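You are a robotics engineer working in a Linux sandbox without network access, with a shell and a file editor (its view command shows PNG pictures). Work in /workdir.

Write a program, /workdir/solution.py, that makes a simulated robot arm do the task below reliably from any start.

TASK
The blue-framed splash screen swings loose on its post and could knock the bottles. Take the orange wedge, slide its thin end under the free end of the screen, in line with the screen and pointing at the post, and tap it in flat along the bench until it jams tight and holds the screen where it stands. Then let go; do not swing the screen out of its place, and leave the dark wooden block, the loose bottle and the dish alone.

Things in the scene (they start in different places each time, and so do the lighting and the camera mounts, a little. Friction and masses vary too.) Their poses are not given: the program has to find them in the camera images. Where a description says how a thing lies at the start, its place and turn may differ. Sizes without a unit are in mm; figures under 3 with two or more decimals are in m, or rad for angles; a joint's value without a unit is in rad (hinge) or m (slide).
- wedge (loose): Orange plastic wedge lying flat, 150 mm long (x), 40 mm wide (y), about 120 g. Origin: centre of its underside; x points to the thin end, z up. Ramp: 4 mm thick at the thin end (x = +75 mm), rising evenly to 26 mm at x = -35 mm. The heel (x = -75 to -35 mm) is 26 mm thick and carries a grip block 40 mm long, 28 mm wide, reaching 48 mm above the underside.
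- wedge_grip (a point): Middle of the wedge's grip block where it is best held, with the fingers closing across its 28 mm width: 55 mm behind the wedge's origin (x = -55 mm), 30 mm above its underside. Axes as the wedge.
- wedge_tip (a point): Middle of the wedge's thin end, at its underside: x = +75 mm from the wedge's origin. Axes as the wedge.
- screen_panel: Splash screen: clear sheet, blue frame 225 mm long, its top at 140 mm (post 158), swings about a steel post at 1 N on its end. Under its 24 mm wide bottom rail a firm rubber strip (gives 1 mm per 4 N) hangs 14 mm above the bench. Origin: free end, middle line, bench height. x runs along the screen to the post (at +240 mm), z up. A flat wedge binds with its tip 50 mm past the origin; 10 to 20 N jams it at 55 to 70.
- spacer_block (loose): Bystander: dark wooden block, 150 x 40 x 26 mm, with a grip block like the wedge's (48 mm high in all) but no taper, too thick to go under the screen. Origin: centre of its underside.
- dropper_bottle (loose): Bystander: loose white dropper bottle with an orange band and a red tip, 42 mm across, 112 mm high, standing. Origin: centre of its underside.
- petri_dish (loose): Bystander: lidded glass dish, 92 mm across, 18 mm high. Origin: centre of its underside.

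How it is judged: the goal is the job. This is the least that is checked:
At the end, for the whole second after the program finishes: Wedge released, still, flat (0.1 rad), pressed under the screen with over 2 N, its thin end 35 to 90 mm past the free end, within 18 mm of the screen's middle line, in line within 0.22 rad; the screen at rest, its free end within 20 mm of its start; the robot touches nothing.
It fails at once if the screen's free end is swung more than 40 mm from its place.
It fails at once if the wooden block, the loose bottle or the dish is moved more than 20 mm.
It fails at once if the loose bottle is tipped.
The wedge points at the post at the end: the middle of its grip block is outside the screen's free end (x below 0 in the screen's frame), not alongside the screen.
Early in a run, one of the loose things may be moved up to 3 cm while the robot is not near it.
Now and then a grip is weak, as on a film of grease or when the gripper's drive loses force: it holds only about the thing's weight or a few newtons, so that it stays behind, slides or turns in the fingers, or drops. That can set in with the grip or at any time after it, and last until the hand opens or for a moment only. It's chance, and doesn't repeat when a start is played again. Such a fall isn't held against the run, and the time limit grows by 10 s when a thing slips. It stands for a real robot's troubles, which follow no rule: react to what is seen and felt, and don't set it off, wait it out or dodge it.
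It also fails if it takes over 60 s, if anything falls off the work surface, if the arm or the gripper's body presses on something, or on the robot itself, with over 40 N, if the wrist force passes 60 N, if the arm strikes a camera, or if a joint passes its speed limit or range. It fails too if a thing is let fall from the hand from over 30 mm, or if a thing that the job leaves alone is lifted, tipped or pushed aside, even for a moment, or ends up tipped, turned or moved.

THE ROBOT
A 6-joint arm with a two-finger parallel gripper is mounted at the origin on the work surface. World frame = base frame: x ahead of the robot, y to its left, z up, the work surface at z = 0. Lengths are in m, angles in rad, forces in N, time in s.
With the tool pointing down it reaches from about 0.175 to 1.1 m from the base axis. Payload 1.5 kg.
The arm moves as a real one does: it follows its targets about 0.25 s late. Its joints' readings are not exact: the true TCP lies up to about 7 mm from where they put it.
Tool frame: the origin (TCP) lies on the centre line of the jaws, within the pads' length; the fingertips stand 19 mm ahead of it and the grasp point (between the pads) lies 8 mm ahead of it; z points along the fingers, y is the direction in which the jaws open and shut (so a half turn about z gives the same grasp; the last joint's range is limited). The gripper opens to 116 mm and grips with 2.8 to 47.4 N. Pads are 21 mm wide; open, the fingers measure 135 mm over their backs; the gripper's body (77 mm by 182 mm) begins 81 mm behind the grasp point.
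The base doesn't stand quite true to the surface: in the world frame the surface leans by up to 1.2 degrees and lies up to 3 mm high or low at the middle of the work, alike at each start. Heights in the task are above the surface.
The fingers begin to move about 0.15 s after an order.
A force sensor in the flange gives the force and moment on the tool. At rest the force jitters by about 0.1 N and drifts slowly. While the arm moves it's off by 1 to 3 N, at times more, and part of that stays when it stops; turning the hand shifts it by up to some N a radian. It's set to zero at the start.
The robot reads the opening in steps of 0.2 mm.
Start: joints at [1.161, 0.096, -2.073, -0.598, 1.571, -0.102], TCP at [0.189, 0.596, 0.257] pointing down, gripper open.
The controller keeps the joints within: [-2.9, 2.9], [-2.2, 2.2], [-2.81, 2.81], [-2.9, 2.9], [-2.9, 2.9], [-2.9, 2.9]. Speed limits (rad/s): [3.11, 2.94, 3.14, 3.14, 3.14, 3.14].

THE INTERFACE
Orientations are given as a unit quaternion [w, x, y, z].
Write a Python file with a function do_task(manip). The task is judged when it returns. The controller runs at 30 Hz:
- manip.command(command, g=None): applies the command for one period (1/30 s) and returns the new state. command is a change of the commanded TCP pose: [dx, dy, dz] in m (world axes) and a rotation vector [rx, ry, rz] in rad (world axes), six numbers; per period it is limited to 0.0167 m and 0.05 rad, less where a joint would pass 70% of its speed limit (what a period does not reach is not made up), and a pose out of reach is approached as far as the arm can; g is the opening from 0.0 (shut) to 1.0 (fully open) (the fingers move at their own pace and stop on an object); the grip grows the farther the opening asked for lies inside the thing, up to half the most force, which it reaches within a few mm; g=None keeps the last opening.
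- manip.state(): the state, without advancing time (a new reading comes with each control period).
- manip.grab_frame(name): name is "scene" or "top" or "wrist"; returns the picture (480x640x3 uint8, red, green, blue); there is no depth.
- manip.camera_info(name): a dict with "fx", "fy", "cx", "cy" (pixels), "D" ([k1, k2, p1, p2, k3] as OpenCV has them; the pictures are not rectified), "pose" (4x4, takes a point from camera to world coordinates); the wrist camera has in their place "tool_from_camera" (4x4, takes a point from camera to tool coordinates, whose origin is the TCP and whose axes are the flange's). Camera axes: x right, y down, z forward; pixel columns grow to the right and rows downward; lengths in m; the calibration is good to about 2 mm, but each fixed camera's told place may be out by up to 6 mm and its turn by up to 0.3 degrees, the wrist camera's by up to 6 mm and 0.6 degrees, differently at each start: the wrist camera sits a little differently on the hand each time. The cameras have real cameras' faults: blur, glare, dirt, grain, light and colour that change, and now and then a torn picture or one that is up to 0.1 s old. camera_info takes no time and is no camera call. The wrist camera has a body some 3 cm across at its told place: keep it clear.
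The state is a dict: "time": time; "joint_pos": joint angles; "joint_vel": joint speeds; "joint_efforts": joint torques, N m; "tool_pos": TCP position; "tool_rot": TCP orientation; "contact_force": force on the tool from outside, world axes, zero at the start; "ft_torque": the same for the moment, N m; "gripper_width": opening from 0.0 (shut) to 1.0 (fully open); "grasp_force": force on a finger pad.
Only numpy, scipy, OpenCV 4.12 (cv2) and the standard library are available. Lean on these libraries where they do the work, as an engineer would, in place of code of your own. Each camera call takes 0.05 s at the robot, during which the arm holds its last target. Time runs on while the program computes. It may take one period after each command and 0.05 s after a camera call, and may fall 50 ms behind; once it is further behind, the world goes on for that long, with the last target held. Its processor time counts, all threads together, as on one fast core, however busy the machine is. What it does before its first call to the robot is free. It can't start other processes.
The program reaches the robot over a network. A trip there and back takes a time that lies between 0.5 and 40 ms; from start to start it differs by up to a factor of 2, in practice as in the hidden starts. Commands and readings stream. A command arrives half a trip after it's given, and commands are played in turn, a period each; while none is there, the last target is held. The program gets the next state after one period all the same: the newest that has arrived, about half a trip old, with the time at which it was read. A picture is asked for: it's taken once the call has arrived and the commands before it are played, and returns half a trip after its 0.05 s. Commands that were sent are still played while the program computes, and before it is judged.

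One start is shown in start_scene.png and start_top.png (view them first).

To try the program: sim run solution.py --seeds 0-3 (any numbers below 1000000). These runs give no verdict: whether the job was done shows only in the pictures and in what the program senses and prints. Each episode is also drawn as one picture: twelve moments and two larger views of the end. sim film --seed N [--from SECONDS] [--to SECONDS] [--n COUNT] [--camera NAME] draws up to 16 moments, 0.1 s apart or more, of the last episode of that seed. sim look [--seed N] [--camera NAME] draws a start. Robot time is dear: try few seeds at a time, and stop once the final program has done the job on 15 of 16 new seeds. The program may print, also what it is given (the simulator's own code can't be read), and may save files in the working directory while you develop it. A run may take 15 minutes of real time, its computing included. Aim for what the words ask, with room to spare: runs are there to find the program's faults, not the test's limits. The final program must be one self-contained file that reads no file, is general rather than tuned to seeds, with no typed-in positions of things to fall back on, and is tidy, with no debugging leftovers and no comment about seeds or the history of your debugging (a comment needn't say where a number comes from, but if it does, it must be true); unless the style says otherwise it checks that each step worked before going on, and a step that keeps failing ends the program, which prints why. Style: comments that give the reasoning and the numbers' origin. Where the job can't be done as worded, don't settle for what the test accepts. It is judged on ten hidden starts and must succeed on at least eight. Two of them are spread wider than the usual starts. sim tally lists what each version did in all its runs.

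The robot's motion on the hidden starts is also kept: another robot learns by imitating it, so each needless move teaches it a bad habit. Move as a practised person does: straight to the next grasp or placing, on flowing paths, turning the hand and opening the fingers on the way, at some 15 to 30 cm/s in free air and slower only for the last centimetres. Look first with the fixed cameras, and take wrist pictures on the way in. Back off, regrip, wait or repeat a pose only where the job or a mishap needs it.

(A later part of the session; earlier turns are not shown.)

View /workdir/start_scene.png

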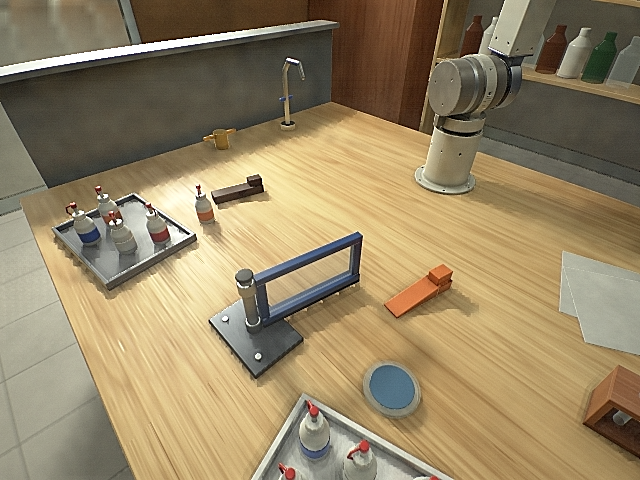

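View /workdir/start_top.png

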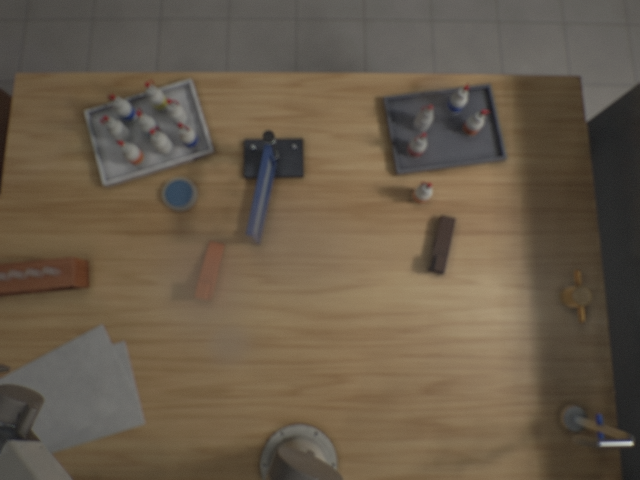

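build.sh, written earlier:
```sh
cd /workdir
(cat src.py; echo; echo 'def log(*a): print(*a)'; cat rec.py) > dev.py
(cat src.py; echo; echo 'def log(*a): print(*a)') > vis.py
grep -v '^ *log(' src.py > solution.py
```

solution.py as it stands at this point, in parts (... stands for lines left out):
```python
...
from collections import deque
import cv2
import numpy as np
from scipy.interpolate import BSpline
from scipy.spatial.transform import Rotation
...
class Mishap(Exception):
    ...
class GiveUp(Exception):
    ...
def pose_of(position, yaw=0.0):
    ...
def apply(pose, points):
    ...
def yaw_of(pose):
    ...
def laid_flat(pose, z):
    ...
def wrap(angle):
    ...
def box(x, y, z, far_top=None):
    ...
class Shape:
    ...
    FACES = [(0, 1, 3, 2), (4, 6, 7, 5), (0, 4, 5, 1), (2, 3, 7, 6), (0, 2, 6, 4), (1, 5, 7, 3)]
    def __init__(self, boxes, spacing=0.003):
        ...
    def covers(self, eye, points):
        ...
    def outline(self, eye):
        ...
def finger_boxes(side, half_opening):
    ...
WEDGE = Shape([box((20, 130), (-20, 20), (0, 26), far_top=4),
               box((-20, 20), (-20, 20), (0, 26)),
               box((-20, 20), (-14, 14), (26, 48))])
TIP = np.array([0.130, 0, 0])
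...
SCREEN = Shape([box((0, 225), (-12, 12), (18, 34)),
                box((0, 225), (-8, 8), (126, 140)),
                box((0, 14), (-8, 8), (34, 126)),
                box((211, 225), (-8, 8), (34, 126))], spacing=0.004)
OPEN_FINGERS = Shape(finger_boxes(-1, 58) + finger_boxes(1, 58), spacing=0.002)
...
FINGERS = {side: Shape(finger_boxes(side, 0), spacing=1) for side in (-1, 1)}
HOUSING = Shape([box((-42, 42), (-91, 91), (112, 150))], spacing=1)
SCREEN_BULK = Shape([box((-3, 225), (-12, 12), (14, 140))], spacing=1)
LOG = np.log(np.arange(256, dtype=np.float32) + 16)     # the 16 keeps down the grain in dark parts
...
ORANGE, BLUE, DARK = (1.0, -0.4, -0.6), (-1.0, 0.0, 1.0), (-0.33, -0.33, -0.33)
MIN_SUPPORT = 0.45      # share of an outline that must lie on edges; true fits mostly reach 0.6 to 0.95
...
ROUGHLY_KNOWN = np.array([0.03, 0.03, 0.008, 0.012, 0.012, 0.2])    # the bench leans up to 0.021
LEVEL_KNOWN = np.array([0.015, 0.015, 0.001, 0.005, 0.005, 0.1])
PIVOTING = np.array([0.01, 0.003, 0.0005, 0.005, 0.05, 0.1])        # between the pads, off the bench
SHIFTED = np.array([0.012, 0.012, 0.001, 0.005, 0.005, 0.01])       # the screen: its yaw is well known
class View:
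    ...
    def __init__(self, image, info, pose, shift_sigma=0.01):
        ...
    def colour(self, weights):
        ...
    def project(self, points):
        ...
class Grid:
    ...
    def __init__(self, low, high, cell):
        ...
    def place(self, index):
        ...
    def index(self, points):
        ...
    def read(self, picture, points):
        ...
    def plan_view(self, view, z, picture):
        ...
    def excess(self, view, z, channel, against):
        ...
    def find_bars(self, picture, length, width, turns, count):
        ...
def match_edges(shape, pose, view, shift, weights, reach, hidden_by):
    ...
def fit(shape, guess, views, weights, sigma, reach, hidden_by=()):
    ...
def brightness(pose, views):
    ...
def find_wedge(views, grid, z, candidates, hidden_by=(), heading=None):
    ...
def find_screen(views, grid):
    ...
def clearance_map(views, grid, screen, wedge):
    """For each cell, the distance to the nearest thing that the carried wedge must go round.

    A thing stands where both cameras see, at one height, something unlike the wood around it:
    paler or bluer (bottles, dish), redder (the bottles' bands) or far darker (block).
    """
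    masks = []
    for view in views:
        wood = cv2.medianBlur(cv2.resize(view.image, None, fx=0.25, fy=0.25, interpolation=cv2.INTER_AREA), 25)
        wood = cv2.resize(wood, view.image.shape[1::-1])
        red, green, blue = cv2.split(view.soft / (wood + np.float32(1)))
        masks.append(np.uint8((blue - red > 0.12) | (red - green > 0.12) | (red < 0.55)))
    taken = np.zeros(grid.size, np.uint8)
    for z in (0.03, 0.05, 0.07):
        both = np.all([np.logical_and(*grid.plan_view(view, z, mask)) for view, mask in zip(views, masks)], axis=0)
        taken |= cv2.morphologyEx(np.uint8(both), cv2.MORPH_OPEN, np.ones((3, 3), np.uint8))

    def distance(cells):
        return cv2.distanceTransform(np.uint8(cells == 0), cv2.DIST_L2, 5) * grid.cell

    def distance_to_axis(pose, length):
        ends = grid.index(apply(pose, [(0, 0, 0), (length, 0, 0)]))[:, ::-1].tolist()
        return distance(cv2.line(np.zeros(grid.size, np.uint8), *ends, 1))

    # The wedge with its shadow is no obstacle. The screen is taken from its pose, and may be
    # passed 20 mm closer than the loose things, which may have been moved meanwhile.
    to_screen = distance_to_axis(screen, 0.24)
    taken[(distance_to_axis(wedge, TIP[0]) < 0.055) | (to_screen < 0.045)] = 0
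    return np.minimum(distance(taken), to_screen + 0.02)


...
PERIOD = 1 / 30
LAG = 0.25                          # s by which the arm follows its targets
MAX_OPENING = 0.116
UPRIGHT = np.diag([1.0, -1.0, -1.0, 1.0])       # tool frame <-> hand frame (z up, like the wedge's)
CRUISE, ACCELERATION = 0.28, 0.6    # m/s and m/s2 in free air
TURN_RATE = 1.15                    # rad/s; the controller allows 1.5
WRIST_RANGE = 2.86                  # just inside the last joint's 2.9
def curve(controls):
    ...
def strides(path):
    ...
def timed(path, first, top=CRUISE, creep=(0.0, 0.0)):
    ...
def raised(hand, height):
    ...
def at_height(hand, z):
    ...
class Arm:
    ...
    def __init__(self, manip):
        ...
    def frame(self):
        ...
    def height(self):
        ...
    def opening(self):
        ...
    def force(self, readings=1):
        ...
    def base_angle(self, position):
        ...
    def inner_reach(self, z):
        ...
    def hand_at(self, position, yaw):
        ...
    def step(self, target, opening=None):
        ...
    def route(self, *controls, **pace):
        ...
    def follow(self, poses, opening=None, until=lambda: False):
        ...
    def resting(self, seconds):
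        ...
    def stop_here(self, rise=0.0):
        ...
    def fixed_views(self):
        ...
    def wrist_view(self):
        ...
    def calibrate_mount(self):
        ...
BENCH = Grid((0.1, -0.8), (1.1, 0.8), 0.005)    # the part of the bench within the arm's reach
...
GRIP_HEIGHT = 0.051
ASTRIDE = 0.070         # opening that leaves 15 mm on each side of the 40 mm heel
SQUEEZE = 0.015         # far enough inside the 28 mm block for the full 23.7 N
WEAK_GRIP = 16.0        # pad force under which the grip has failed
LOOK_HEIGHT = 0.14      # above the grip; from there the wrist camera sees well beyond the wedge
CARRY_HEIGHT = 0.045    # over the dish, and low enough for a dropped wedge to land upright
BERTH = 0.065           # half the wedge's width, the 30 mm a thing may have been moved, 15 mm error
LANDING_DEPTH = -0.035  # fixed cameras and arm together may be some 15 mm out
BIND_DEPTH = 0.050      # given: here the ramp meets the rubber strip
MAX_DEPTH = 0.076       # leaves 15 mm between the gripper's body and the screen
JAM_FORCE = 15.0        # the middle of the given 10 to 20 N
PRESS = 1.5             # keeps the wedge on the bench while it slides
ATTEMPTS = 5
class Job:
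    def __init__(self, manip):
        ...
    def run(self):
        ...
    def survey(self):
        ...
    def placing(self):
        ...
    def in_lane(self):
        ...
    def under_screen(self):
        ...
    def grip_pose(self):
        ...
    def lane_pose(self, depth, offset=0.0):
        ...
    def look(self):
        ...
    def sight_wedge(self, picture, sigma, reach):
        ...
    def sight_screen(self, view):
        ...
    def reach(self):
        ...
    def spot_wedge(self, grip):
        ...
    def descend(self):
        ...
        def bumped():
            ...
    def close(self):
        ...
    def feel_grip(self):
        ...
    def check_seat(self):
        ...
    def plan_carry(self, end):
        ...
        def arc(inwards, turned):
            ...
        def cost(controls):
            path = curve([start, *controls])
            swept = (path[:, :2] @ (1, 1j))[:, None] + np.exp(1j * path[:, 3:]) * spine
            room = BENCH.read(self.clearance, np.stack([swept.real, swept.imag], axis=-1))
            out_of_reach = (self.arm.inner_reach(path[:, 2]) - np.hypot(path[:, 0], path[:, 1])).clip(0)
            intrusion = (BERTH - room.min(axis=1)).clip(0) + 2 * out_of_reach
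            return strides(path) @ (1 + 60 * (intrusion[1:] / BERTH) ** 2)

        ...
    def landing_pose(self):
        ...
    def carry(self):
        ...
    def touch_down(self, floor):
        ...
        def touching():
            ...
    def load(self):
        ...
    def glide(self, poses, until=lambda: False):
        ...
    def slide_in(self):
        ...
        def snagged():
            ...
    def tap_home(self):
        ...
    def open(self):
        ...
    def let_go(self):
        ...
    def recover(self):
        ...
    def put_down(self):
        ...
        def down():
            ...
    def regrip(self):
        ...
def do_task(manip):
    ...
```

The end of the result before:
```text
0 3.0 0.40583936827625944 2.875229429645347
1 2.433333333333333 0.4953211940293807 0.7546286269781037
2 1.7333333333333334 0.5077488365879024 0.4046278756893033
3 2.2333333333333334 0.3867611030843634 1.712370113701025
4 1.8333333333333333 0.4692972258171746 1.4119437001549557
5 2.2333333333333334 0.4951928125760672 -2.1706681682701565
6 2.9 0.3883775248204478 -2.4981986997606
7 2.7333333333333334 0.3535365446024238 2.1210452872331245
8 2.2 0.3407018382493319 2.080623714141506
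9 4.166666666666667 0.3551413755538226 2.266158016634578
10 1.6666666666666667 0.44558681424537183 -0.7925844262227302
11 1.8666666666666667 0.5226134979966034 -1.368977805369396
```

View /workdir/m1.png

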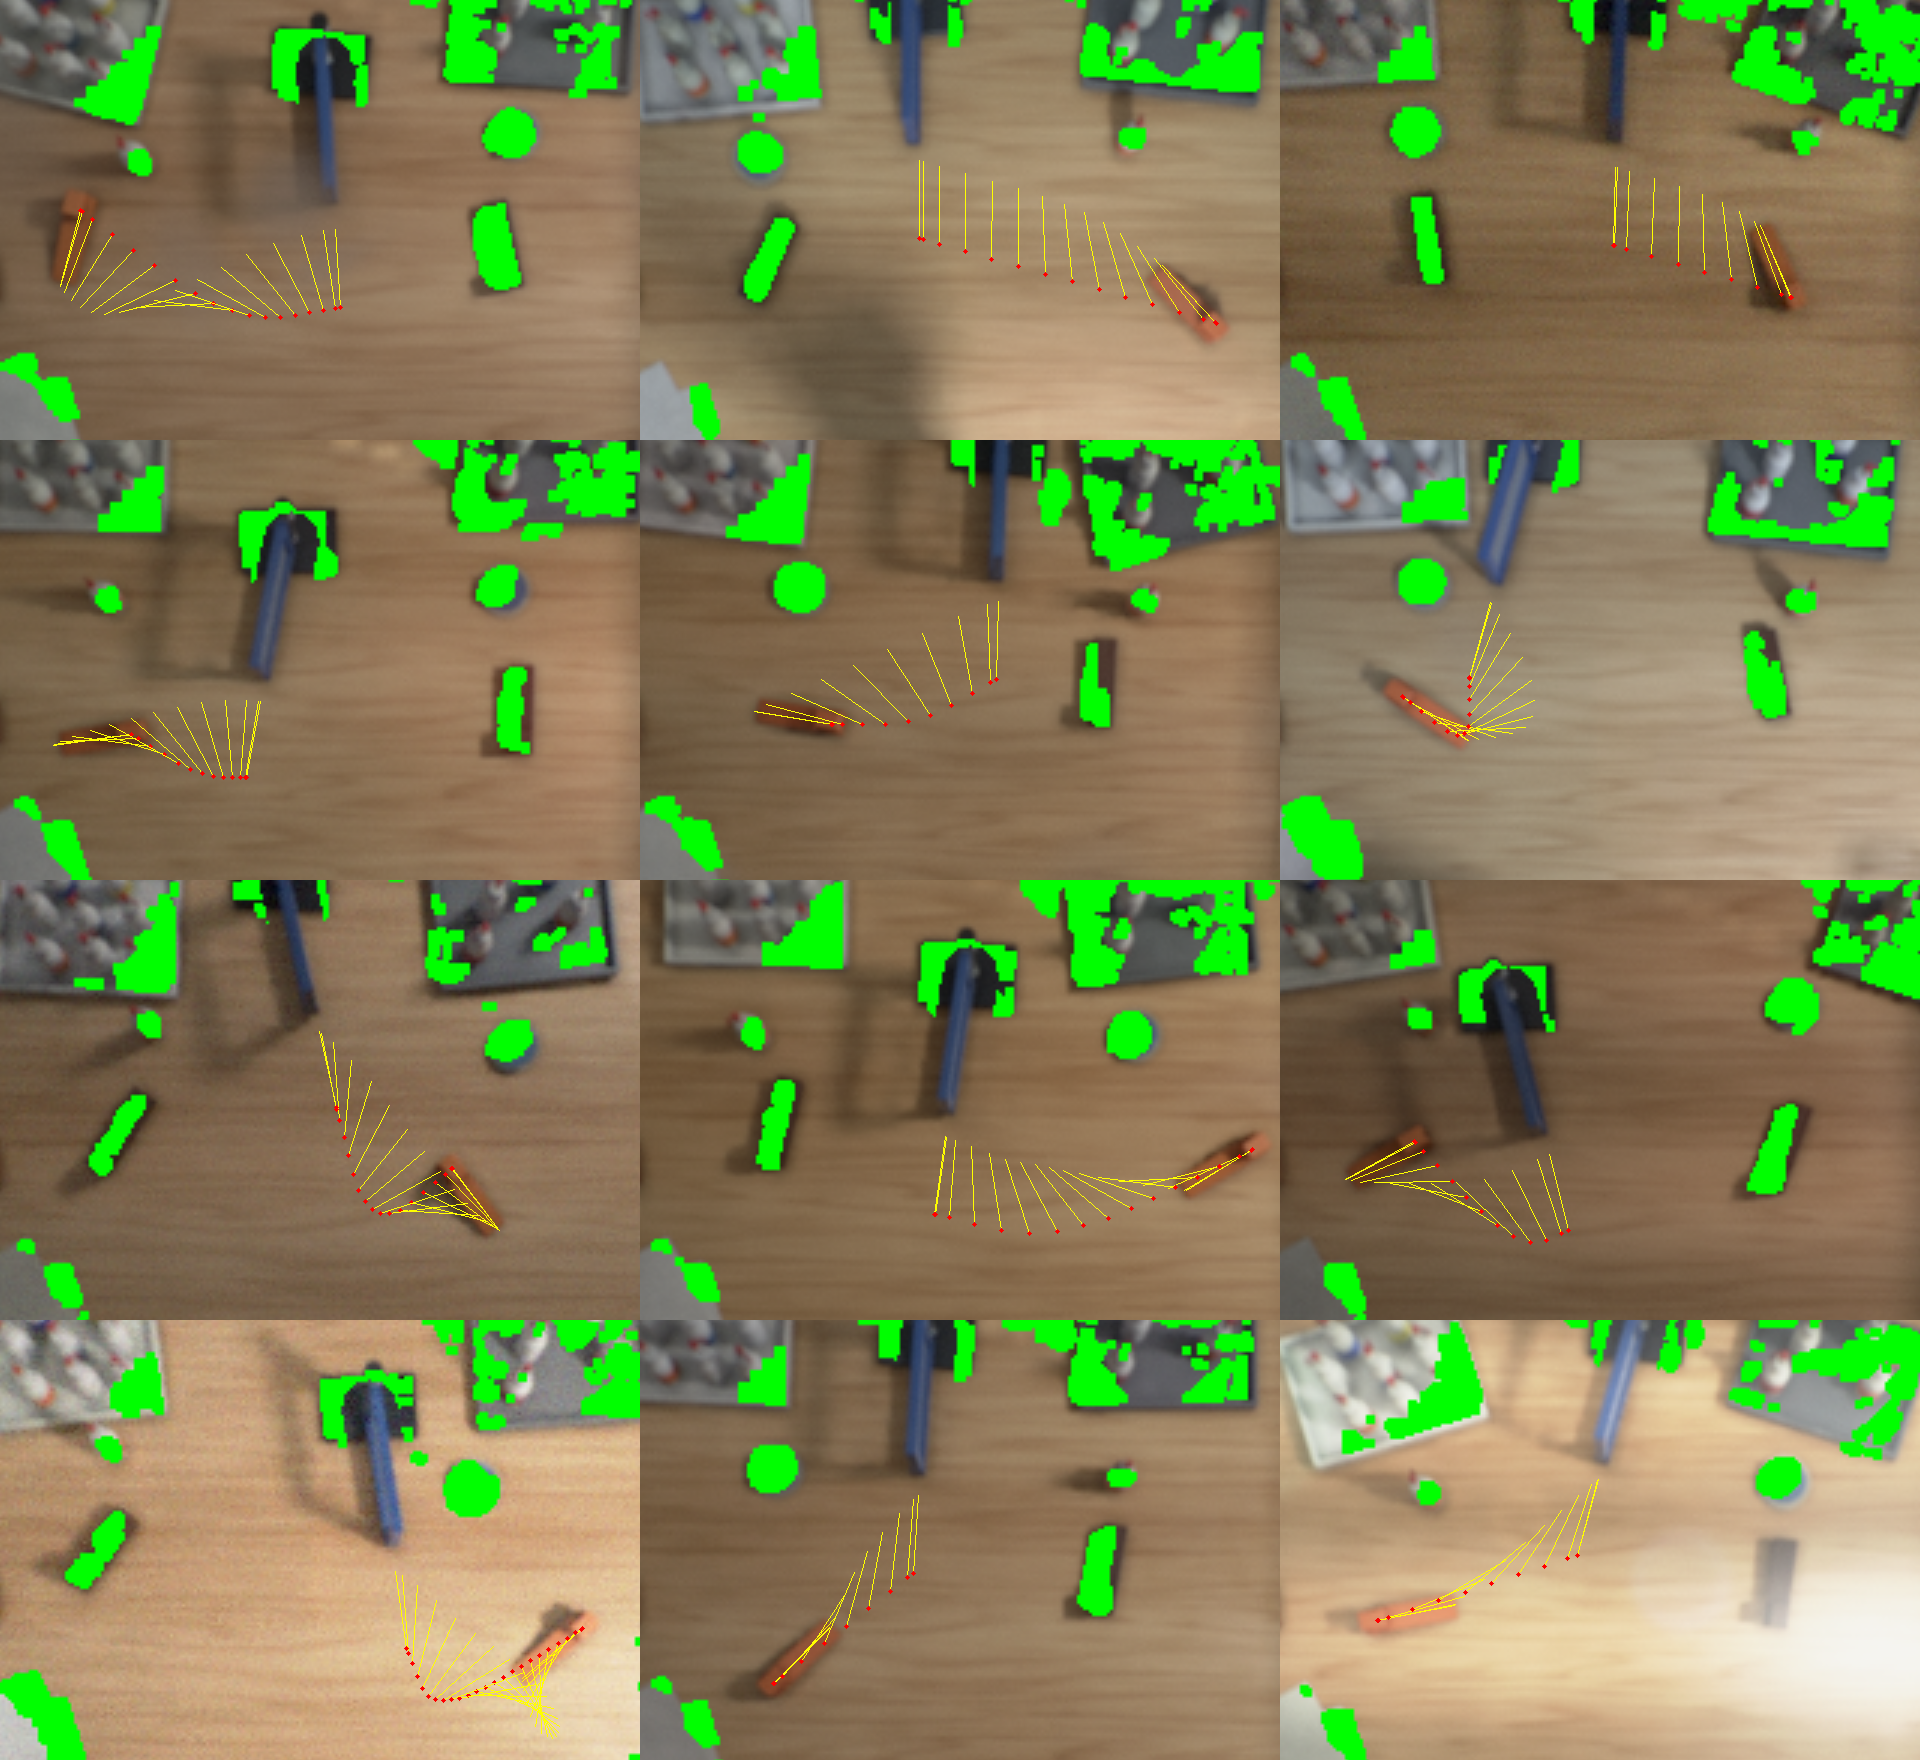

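```bash
cd /workdir; python3 - <<'E'
s=open('src.py').read()
def R(a,b):
    global s
    assert s.count(a)==1,(s.count(a),a); s=s.replace(a,b)
R("passed 20 mm closer","passed 30 mm closer"); R("to_screen + 0.02)","to_screen + 0.03)")
R("            return strides(path) @ (1 + 60 * (intrusion[1:] / BERTH) ** 2)","            length = np.linalg.norm(np.diff(path[:, :3], axis=0), axis=1).sum()\n            return length + strides(path) @ (1 + 150 * (intrusion[1:] / BERTH) ** 2)")
open('src.py','w').write(s)
E
sh build.sh; sim run dev.py --seeds 0,8,9,5 > out.txt; grep -v 'fit screen' out.txt | cut -c1-170
```

```text
seed 0: ran (15.05 s, 0.27 s of it while the program computed)
  peaks (forces smoothed over 0.04 s; joint_speed as a share of its limit): {'wrist_N': 22.56, 'joint_speed': 0.46}
  printed:
        fit fingers [-2.7 -1.1  3.5] [0.    0.    0.003] support 0.94 n 152
        fit wedge [ 3.3  0.3 11. ] [ 0.002  0.002 -0.002] support 0.85 n 285
        cand [0.53 0.41] 2.88 0.224 0.85 0.19
        fit wedge [-2.5 -0.  10.2] [-0.003 -0.014 -0.031] support 0.55 n 302
        cand [0.53 0.41] 6.02 0.224 0.55 0.124
        fit wedge [ 8.4 -7.3 -8.8] [ 0.    -0.003 -0.03 ] support 0.36 n 299
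        cand [ 0.995 -0.165] 1.57 0.115 0.36 0.041
        fit wedge [-0.3  5.9  1.8] [ 0.003 -0.007  0.02 ] support 0.35 n 286
        cand [ 0.995 -0.165] 4.71 0.115 0.35 0.04
        fit wedge [1.6 4.6 9.5] [-0.005 -0.009 -0.067] support 0.37 n 300
        cand [ 0.765 -0.34 ] 1.57 0.111 0.37 0.041
        fit wedge [-9.2  2.3  4.8] [ 0.002 -0.008 -0.026] support 0.44 n 273
        cand [ 0.765 -0.34 ] 4.71 0.111 0.44 0.049
    survey [0.5799 0.3963 0.011 ] 2.877645650811284 [ 0.5836 -0.027   0.0007] 0.06613191198862967
        fit wedge [ 0.9 -0.6 -5. ] [ 0.001 -0.001 -0.01 ] support 0.67 n 135
        cand [0.5268 0.4057] 2.88 0.154 0.67 0.11
        fit wedge [ 5.1  1.7 -5.5] [-0.    -0.    -0.008] support 0.63 n 127
        cand [0.5268 0.4057] 6.02 0.154 0.63 0.097
    2.75 spot [-0.0007 -0.0041 -0.0051 -0.0079]
        fit wedge [-0.1 -0.9 -3. ] [ 0.    -0.003  0.006] support 0.72 n 134
    3.5833 second [ 0.0003  0.0008 -0.003   0.0059] [0.5795 0.3931 0.0539 2.8757]
    4.45 closed 0.02792518531287709 23.687951266765594
        fit wedge [ 0.  -0.1 -0.1] [-0.    -0.     0.001] support 0.76 n 108
    held [-0.0002 -0.0004 -0.0518] 0.0013996052363698626
    plan 0 1.19 1.19
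        fit wedge [-0.3  0.5 -0. ] [-0.     0.005 -0.001] support 0.89 n 108
        fit wedge [-0.4  1.1 -0.1] [-0.     0.005 -0.009] support 0.81 n 109
    8.875 touch [ 0.4192 -0.0371  0.0512  0.0647] [-3.3276 -1.8626 14.0933]
    8.875 slide (np.float64(-0.03483991307457354), np.float64(0.00044138650019941324), np.float64(-2.8002742522485013e-05))
        fit wedge [-0.8  1.7 -0.9] [0.    0.002 0.008] support 0.72 n 92
    screen 0.8273305023709786 [-0.3534  3.2437 -0.0498]
    9.9417 aligned (np.float64(0.018324583461027555), np.float64(-0.0030367132415038615), np.float64(-5.524056732373622e-05)) 0.03666796399815791
        fit wedge [-1.1  1.4 -0.6] [-0.     0.001  0.021] support 0.72 n 54
    10.875 tap [0.0519 0.0004 0.0001] 4.6 [-4.4501 -2.8728 -2.012 ] 0.05404248844213738
        fit wedge [-0.9  1.5 -0.5] [-0.     0.     0.021] support 0.74 n 44
    11.275 tap [ 0.0564  0.0006 -0.0003] 8.9 [-8.7292 -3.2225 -1.307 ] 0.05443421239336121
        fit wedge [-0.6  1.5 -0.3] [-0.    0.    0.02] support 0.75 n 36
    11.675 tap [ 0.0602  0.0008 -0.0005] 11.7 [-11.5278  -3.5502  -0.3238] 0.05489467410417094
        fit wedge [-0.6  1.4 -0.3] [-0.    0.    0.02] support 0.74 n 33
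    12.075 tap [ 0.0627  0.0009 -0.0007] 14.2 [-13.9843  -4.2473   0.2616] 0.055201363405657684
    jammed with 14 N
    screen 0.8811377749891623 [1.4628 0.3502 0.1501]
        fit wedge [-0.4  2.9 -0.3] [-0.     0.    -0.007] support 0.73 n 97
    done: the wedge is 61 mm in, 3 mm off the middle line, skew -0.01 rad
    /workdir/data/run_335211.pkl
seed 8: ran (13.69 s, 0.17 s of it while the program computed)
  peaks (forces smoothed over 0.04 s; joint_speed as a share of its limit): {'wrist_N': 22.3, 'joint_speed': 0.33}
  printed:
        fit fingers [-1.1  2.8  3.1] [-0.     0.    -0.003] support 0.95 n 156
        fit wedge [ 8.   4.2 -2.4] [-0.001  0.004 -0.016] support 0.88 n 295
        cand [0.475 0.35 ] 2.09 0.179 0.88 0.157
        fit wedge [-6.5 -4.7 -7.6] [ 0.006 -0.009 -0.004] support 0.54 n 303
        cand [0.475 0.35 ] 5.24 0.179 0.54 0.096
        fit wedge [-7.   1.4  9.4] [ 0.     0.001 -0.006] support 0.26 n 302
        cand [ 0.835 -0.395] 1.57 0.112 0.26 0.028
        fit wedge [-1.2 -2.5  8.3] [0.001 0.012 0.007] support 0.22 n 271
        cand [ 0.835 -0.395] 4.71 0.112 0.22 0.014
        fit wedge [-3.2 -3.2  6.4] [-0.004 -0.006 -0.081] support 0.38 n 287
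        cand [0.615 0.165] 0.26 0.097 0.38 0.023
        fit wedge [8.5 7.3 0.1] [ 0.004 -0.005 -0.003] support 0.43 n 285
        cand [0.615 0.165] 3.4 0.097 0.43 0.026
    survey [ 0.4948  0.3072 -0.0024] 2.0785096548661057 [ 0.5068  0.0898 -0.0081] 0.24458485691087206
        fit wedge [7.5 2.4 2.4] [-0.     0.001 -0.037] support 0.89 n 139
        cand [0.4881 0.3503] 2.09 0.218 0.89 0.205
        fit wedge [-1.1  0.9  5. ] [ 0.    -0.002 -0.027] support 0.72 n 129
        cand [0.4881 0.3503] 5.24 0.218 0.72 0.156
    2.575 spot [ 0.0149  0.0007  0.0022 -0.0207]
        fit wedge [ 0.2 -0.2  0.8] [-0.     0.     0.001] support 0.93 n 135
    3.4417 second [0.0001 0.0003 0.0008 0.0011] [0.5099 0.3082 0.0516 2.0589]
    4.275 closed 0.02792518531287709 23.62512320280075
        fit wedge [ 0.1 -0.9  0.3] [ 0.    -0.001  0.007] support 0.95 n 108
    held [-0.0002 -0.0002 -0.052 ] 0.006968838009811221
    plan 10 0.84 0.84
        fit wedge [ 0.6 -0.1 -0. ] [-0.     0.022  0.001] support 0.96 n 107
        fit wedge [-0.3  0.1 -0.1] [-0.    -0.011 -0.005] support 0.93 n 108
    7.575 touch [0.3474 0.0506 0.0512 0.2376] [-4.0085  1.159  15.7635]
    7.575 slide (np.float64(-0.03423717969265255), np.float64(0.0003222765346525922), np.float64(0.00019686626308110125))
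        fit wedge [-0.6  0.9 -0.2] [-0.    0.   -0.01] support 0.81 n 91
    screen 0.5603278033480504 [-1.5182  7.0107 -0.0856]
    8.6083 aligned (np.float64(0.019730757861498943), np.float64(-0.006732637415122484), np.float64(-0.0003112282534705737)) 0.06973851857681707
        fit wedge [-1.2  0.6 -0.5] [-0.     0.    -0.012] support 0.72 n 56
    9.5417 tap [0.0518 0.0004 0.0001] 5.6 [-5.7431 -0.0912 -2.3654] 0.05383539882839131
        fit wedge [-1.2  0.5 -0.5] [-0.     0.     0.001] support 0.72 n 45
    9.9417 tap [ 0.0564  0.0006 -0.0002] 8.9 [-8.8675 -1.4304 -0.4496] 0.054264502213869886
        fit wedge [-1.1  0.3 -0.4] [-0.     0.     0.007] support 0.74 n 40
    10.3417 tap [ 0.0601  0.0008 -0.0004] 12.1 [-11.9412  -2.2913  -0.2723] 0.05481373487337138
        fit wedge [-1.1  0.4 -0.3] [-0.     0.     0.006] support 0.76 n 34
    10.7417 tap [ 0.0625  0.0009 -0.0004] 14.9 [-14.55    -3.3851   0.5385] 0.05512489607436498
    jammed with 15 N
    screen 0.9795728538007943 [-0.7926 -0.85   -0.0286]
        fit wedge [-0.9  0.6 -0.5] [-0.     0.     0.002] support 0.76 n 71
    done: the wedge is 62 mm in, 3 mm off the middle line, skew 0.00 rad
    /workdir/data/run_348046.pkl
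seed 9: ran (20.33 s, 0.25 s of it while the program computed)
  peaks (forces smoothed over 0.04 s; joint_speed as a share of its limit): {'wrist_N': 20.79, 'joint_speed': 0.34}
  printed:
        fit fingers [ 0.6 -1.7  2.9] [-0.  0. -0.] support 0.96 n 164
        fit wedge [-1.8  2.4 -4.9] [-0.003 -0.001  0.167] support 0.74 n 294
        cand [ 0.39 -0.39] 2.09 0.25 0.74 0.185
        fit wedge [  2.5 -14.8   0.2] [-0.003 -0.001  0.143] support 0.62 n 287
        cand [ 0.39 -0.39] 5.24 0.25 0.62 0.155
        fit wedge [ 1.3 -4.2 11.7] [ 0.01   0.003 -0.016] support 0.42 n 303
        cand [ 1.   -0.42] 1.57 0.12 0.42 0.051
        fit wedge [-4.2  1.5 23.2] [-0.011 -0.004  0.017] support 0.36 n 283
        cand [ 1.   -0.42] 4.71 0.12 0.36 0.043
        fit wedge [-9.4  3.2 21.3] [ 0.003 -0.002 -0.061] support 0.34 n 300
        cand [ 1.    -0.305] 1.57 0.107 0.34 0.036
        fit wedge [ 0.8  3.8 -2.1] [ 0.002 -0.005  0.028] support 0.44 n 288
        cand [ 1.    -0.305] 4.71 0.107 0.44 0.048
    survey [ 0.4163 -0.4404 -0.0049] 2.2615276072522676 [ 0.5468 -0.1232  0.0018] 0.15061492965671122
        fit wedge [ 8.2  1.2 -1.2] [-0.003 -0.003 -0.076] support 0.79 n 150
        cand [ 0.3962 -0.398 ] 2.36 0.281 0.79 0.234
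        fit wedge [-1.5  5.7 -4.1] [ 0.004 -0.005 -0.051] support 0.65 n 145
        cand [ 0.3962 -0.398 ] 5.5 0.281 0.65 0.184
    5.5333 spot [ 0.0122  0.0084 -0.0011  0.0246]
        fit wedge [-0.8  1.3 -0.1] [ 0.    -0.003 -0.009] support 0.89 n 145
    6.4333 second [-0.0005 -0.0014 -0.0001 -0.0021] [ 0.428  -0.4334  0.0448 -3.7568]
    7.2 closed 0.03191449750043097 20.0956588704139
        fit wedge [ 0.3 -1.2 -0. ] [-0.    -0.     0.026] support 0.94 n 121
    held [-0.      0.0001 -0.0524] -0.2308698438332089
    plan 0 1.35 1.35
        fit wedge [-0.2 -0.2 -0.1] [-0.     0.005  0.002] support 0.93 n 120
        fit wedge [-0.3 -0.3 -0.1] [-0.     0.006  0.006] support 0.93 n 120
    12.0667 touch [ 0.3843 -0.1484  0.0512  0.3815] [-0.2209  0.7718 11.3218]
        fit wedge [-1.2  0.2 -0.7] [0.    0.001 0.079] support 0.92 n 138
    12.5333 regrip [-0.0015  0.0002 -0.0019 -0.1547]
    13.7 closed 0.02792518531287709 23.626194298267365
        fit wedge [ 0.   0.3 -0.2] [-0.  0.  0.] support 0.98 n 108
    held [-0.0013 -0.0001 -0.0524] -0.0025498638679195087
    13.7667 slide (np.float64(-0.03586446561817164), np.float64(0.00975989781070734), np.float64(0.07649045679584122))
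        fit wedge [ 0.2  0.  -0. ] [-0.    -0.    -0.001] support 0.92 n 93
    screen 0.9236100183054055 [-4.3912 -4.9997 -0.0508]
    14.9 aligned (np.float64(0.022198166686556803), np.float64(0.005225316475756772), np.float64(0.0017169581842816314)) 0.4539242717589624
        fit wedge [ 0.1 -0.2 -0.1] [-0.     0.     0.003] support 0.96 n 56
    15.7667 tap [0.052  0.0009 0.0003] 2.3 [-2.2543 -0.4307 -2.8698] 0.05137207928702682
        fit wedge [ 0.  -0.2 -0.1] [-0.     0.     0.004] support 0.96 n 45
    16.1583 tap [ 0.0574  0.0008 -0.0002] 6.9 [-6.7708 -1.1675 -3.0386] 0.0512276647546
        fit wedge [ 0.1 -0.2 -0.1] [-0.     0.     0.004] support 0.95 n 38
    16.5583 tap [ 0.0614  0.0011 -0.0007] 9.9 [-9.7735 -1.7517 -2.5015] 0.051487805625645325
        fit wedge [ 0.1  0.1 -0.1] [-0.     0.    -0.009] support 0.93 n 31
    16.9583 tap [ 0.0653  0.0015 -0.0011] 12.9 [-12.6264  -2.6654  -2.2852] 0.051782535102817426
        fit wedge [ 0.1  0.2 -0.1] [-0.     0.    -0.013] support 0.89 n 25
    17.3583 tap [ 0.0679  0.0017 -0.0013] 15.2 [-14.9553  -2.808   -1.9928] 0.051815810908270865
    jammed with 15 N
    screen 0.9067871634488792 [ 1.527  -0.0582  0.2239]
        fit wedge [ 1.1  0.5 -0.2] [-0.    -0.    -0.003] support 0.89 n 95
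    done: the wedge is 67 mm in, 2 mm off the middle line, skew -0.01 rad
    /workdir/data/run_327948.pkl
seed 5: ran (15.17 s, 0.14 s of it while the program computed)
  peaks (forces smoothed over 0.04 s; joint_speed as a share of its limit): {'wrist_N': 15.52, 'joint_speed': 0.4}
  printed:
        fit fingers [ 4.8 -0.6 -0.1] [-0.     0.001 -0.001] support 0.94 n 184
        fit wedge [-3.5  2.5  5.5] [-0.001 -0.006 -0.064] support 0.69 n 292
        cand [0.475 0.285] 1.05 0.355 0.69 0.244
        fit wedge [5.6 4.2 2.8] [-0.003  0.007 -0.078] support 0.90 n 294
        cand [0.475 0.285] 4.19 0.355 0.9 0.321
        fit wedge [-4.4  0.4  6.4] [-0.002 -0.009 -0.025] support 0.42 n 292
        cand [0.79 0.1 ] 2.88 0.094 0.42 0.04
        fit wedge [ 7.2  1.  11.8] [ 0.002 -0.005  0.009] support 0.45 n 284
        cand [0.79 0.1 ] 6.02 0.094 0.45 0.042
        fit wedge [-18.9  -1.5   3.2] [-0.006 -0.002  0.078] support 0.14 n 297
        cand [ 0.855 -0.425] 2.62 0.09 0.14 0.013
        fit wedge [ 8.7  4.7 -5.6] [ 0.001  0.002 -0.1  ] support 0.23 n 305
        cand [ 0.855 -0.425] 5.76 0.09 0.23 0.021
    survey [0.5033 0.3257 0.0028] -2.172245826553859 [0.6939 0.1703 0.0036] -0.26730834286434296
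        fit wedge [3.3 6.5 6.8] [-0.    -0.008 -0.097] support 0.78 n 131
        cand [0.4772 0.2853] 1.05 0.409 0.78 0.321
        fit wedge [ 7.5  3.1 -0.1] [-0.    -0.    -0.095] support 0.92 n 135
        cand [0.4772 0.2853] 4.19 0.409 0.92 0.397
    3.9917 spot [ 0.0003 -0.0008 -0.0004 -0.0169]
        fit wedge [-0.3  0.4 -0.7] [-0.    -0.001 -0.001] support 0.97 n 134
    4.7917 second [ 0.0005  0.     -0.0007 -0.0011] [ 0.5041  0.3249  0.0527 -2.1903]
    5.5917 closed 0.02792518531287709 23.66605281829834
        fit wedge [-0.2 -0.5 -0.1] [0.    0.    0.002] support 0.98 n 108
    held [-0.0001 -0.0003 -0.0522] 0.002237112122377616
    plan 0 0.67 0.67
        fit wedge [0.  0.1 0. ] [-0.     0.001  0.002] support 0.95 n 108
        fit wedge [-0.2 -0.1 -0. ] [-0.     0.011  0.003] support 0.95 n 108
    8.75 touch [ 0.5358  0.2149  0.0534 -0.2695] [-2.3729 -0.2144 12.9816]
    8.75 slide (np.float64(-0.03417454620084426), np.float64(0.0009502174587296425), np.float64(-0.0005160721266426161))
        fit wedge [0.4 0.2 0.1] [-0.    -0.    -0.003] support 0.94 n 94
    screen 0.9217195461117543 [-4.6782 -2.0705 -0.074 ]
    9.7833 aligned (np.float64(0.022157684134836264), np.float64(0.002453586447657986), np.float64(-0.00020200293037615682)) 0.20761718402486784
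        fit wedge [-0.1  0.3 -0. ] [ 0.    -0.    -0.007] support 0.91 n 59
    10.6083 tap [ 0.052   0.0003 -0.0001] 4.9 [-4.5419  1.9796 -2.5996] 0.056237416097061094
        fit wedge [-0.1  0.1 -0. ] [-0.    -0.    -0.003] support 0.92 n 53
    11.0083 tap [0.0568 0.0003 0.0007] 8.4 [-8.0551  2.4188 -1.8574] 0.05656653940788049
        fit wedge [-0.1  0.1 -0. ] [-0.    -0.    -0.003] support 0.92 n 47
    11.4083 tap [0.0607 0.0002 0.0012] 11.0 [-10.516    3.2648  -1.5586] 0.056967681613579894
        fit wedge [-0.1  0.1 -0. ] [ 0.    -0.    -0.002] support 0.93 n 41
    11.8083 tap [0.0635 0.0002 0.0015] 13.3 [-12.76     3.7926  -0.8647] 0.05712317830813028
        fit wedge [-0.2  0.2 -0. ] [-0.    -0.    -0.005] support 0.90 n 37
    12.2083 tap [0.0658 0.     0.0017] 14.7 [-14.1621   4.0626  -0.9846] 0.05731474706369158
    jammed with 15 N
    screen 0.9843066681561271 [ 1.976  -0.6549 -0.0352]
        fit wedge [-0.1  0.4 -0.2] [-0.    -0.    -0.008] support 0.80 n 71
    done: the wedge is 64 mm in, 0 mm off the middle line, skew -0.01 rad
    /workdir/data/run_328531.pkl
seed 0 drawn, picture: /workdir/pics/film_20_0.png
seed 5 drawn, picture: /workdir/pics/film_20_5.png
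seed 8 drawn, picture: /workdir/pics/film_20_8.png
seed 9 drawn, picture: /workdir/pics/film_20_9.png
4 run
```

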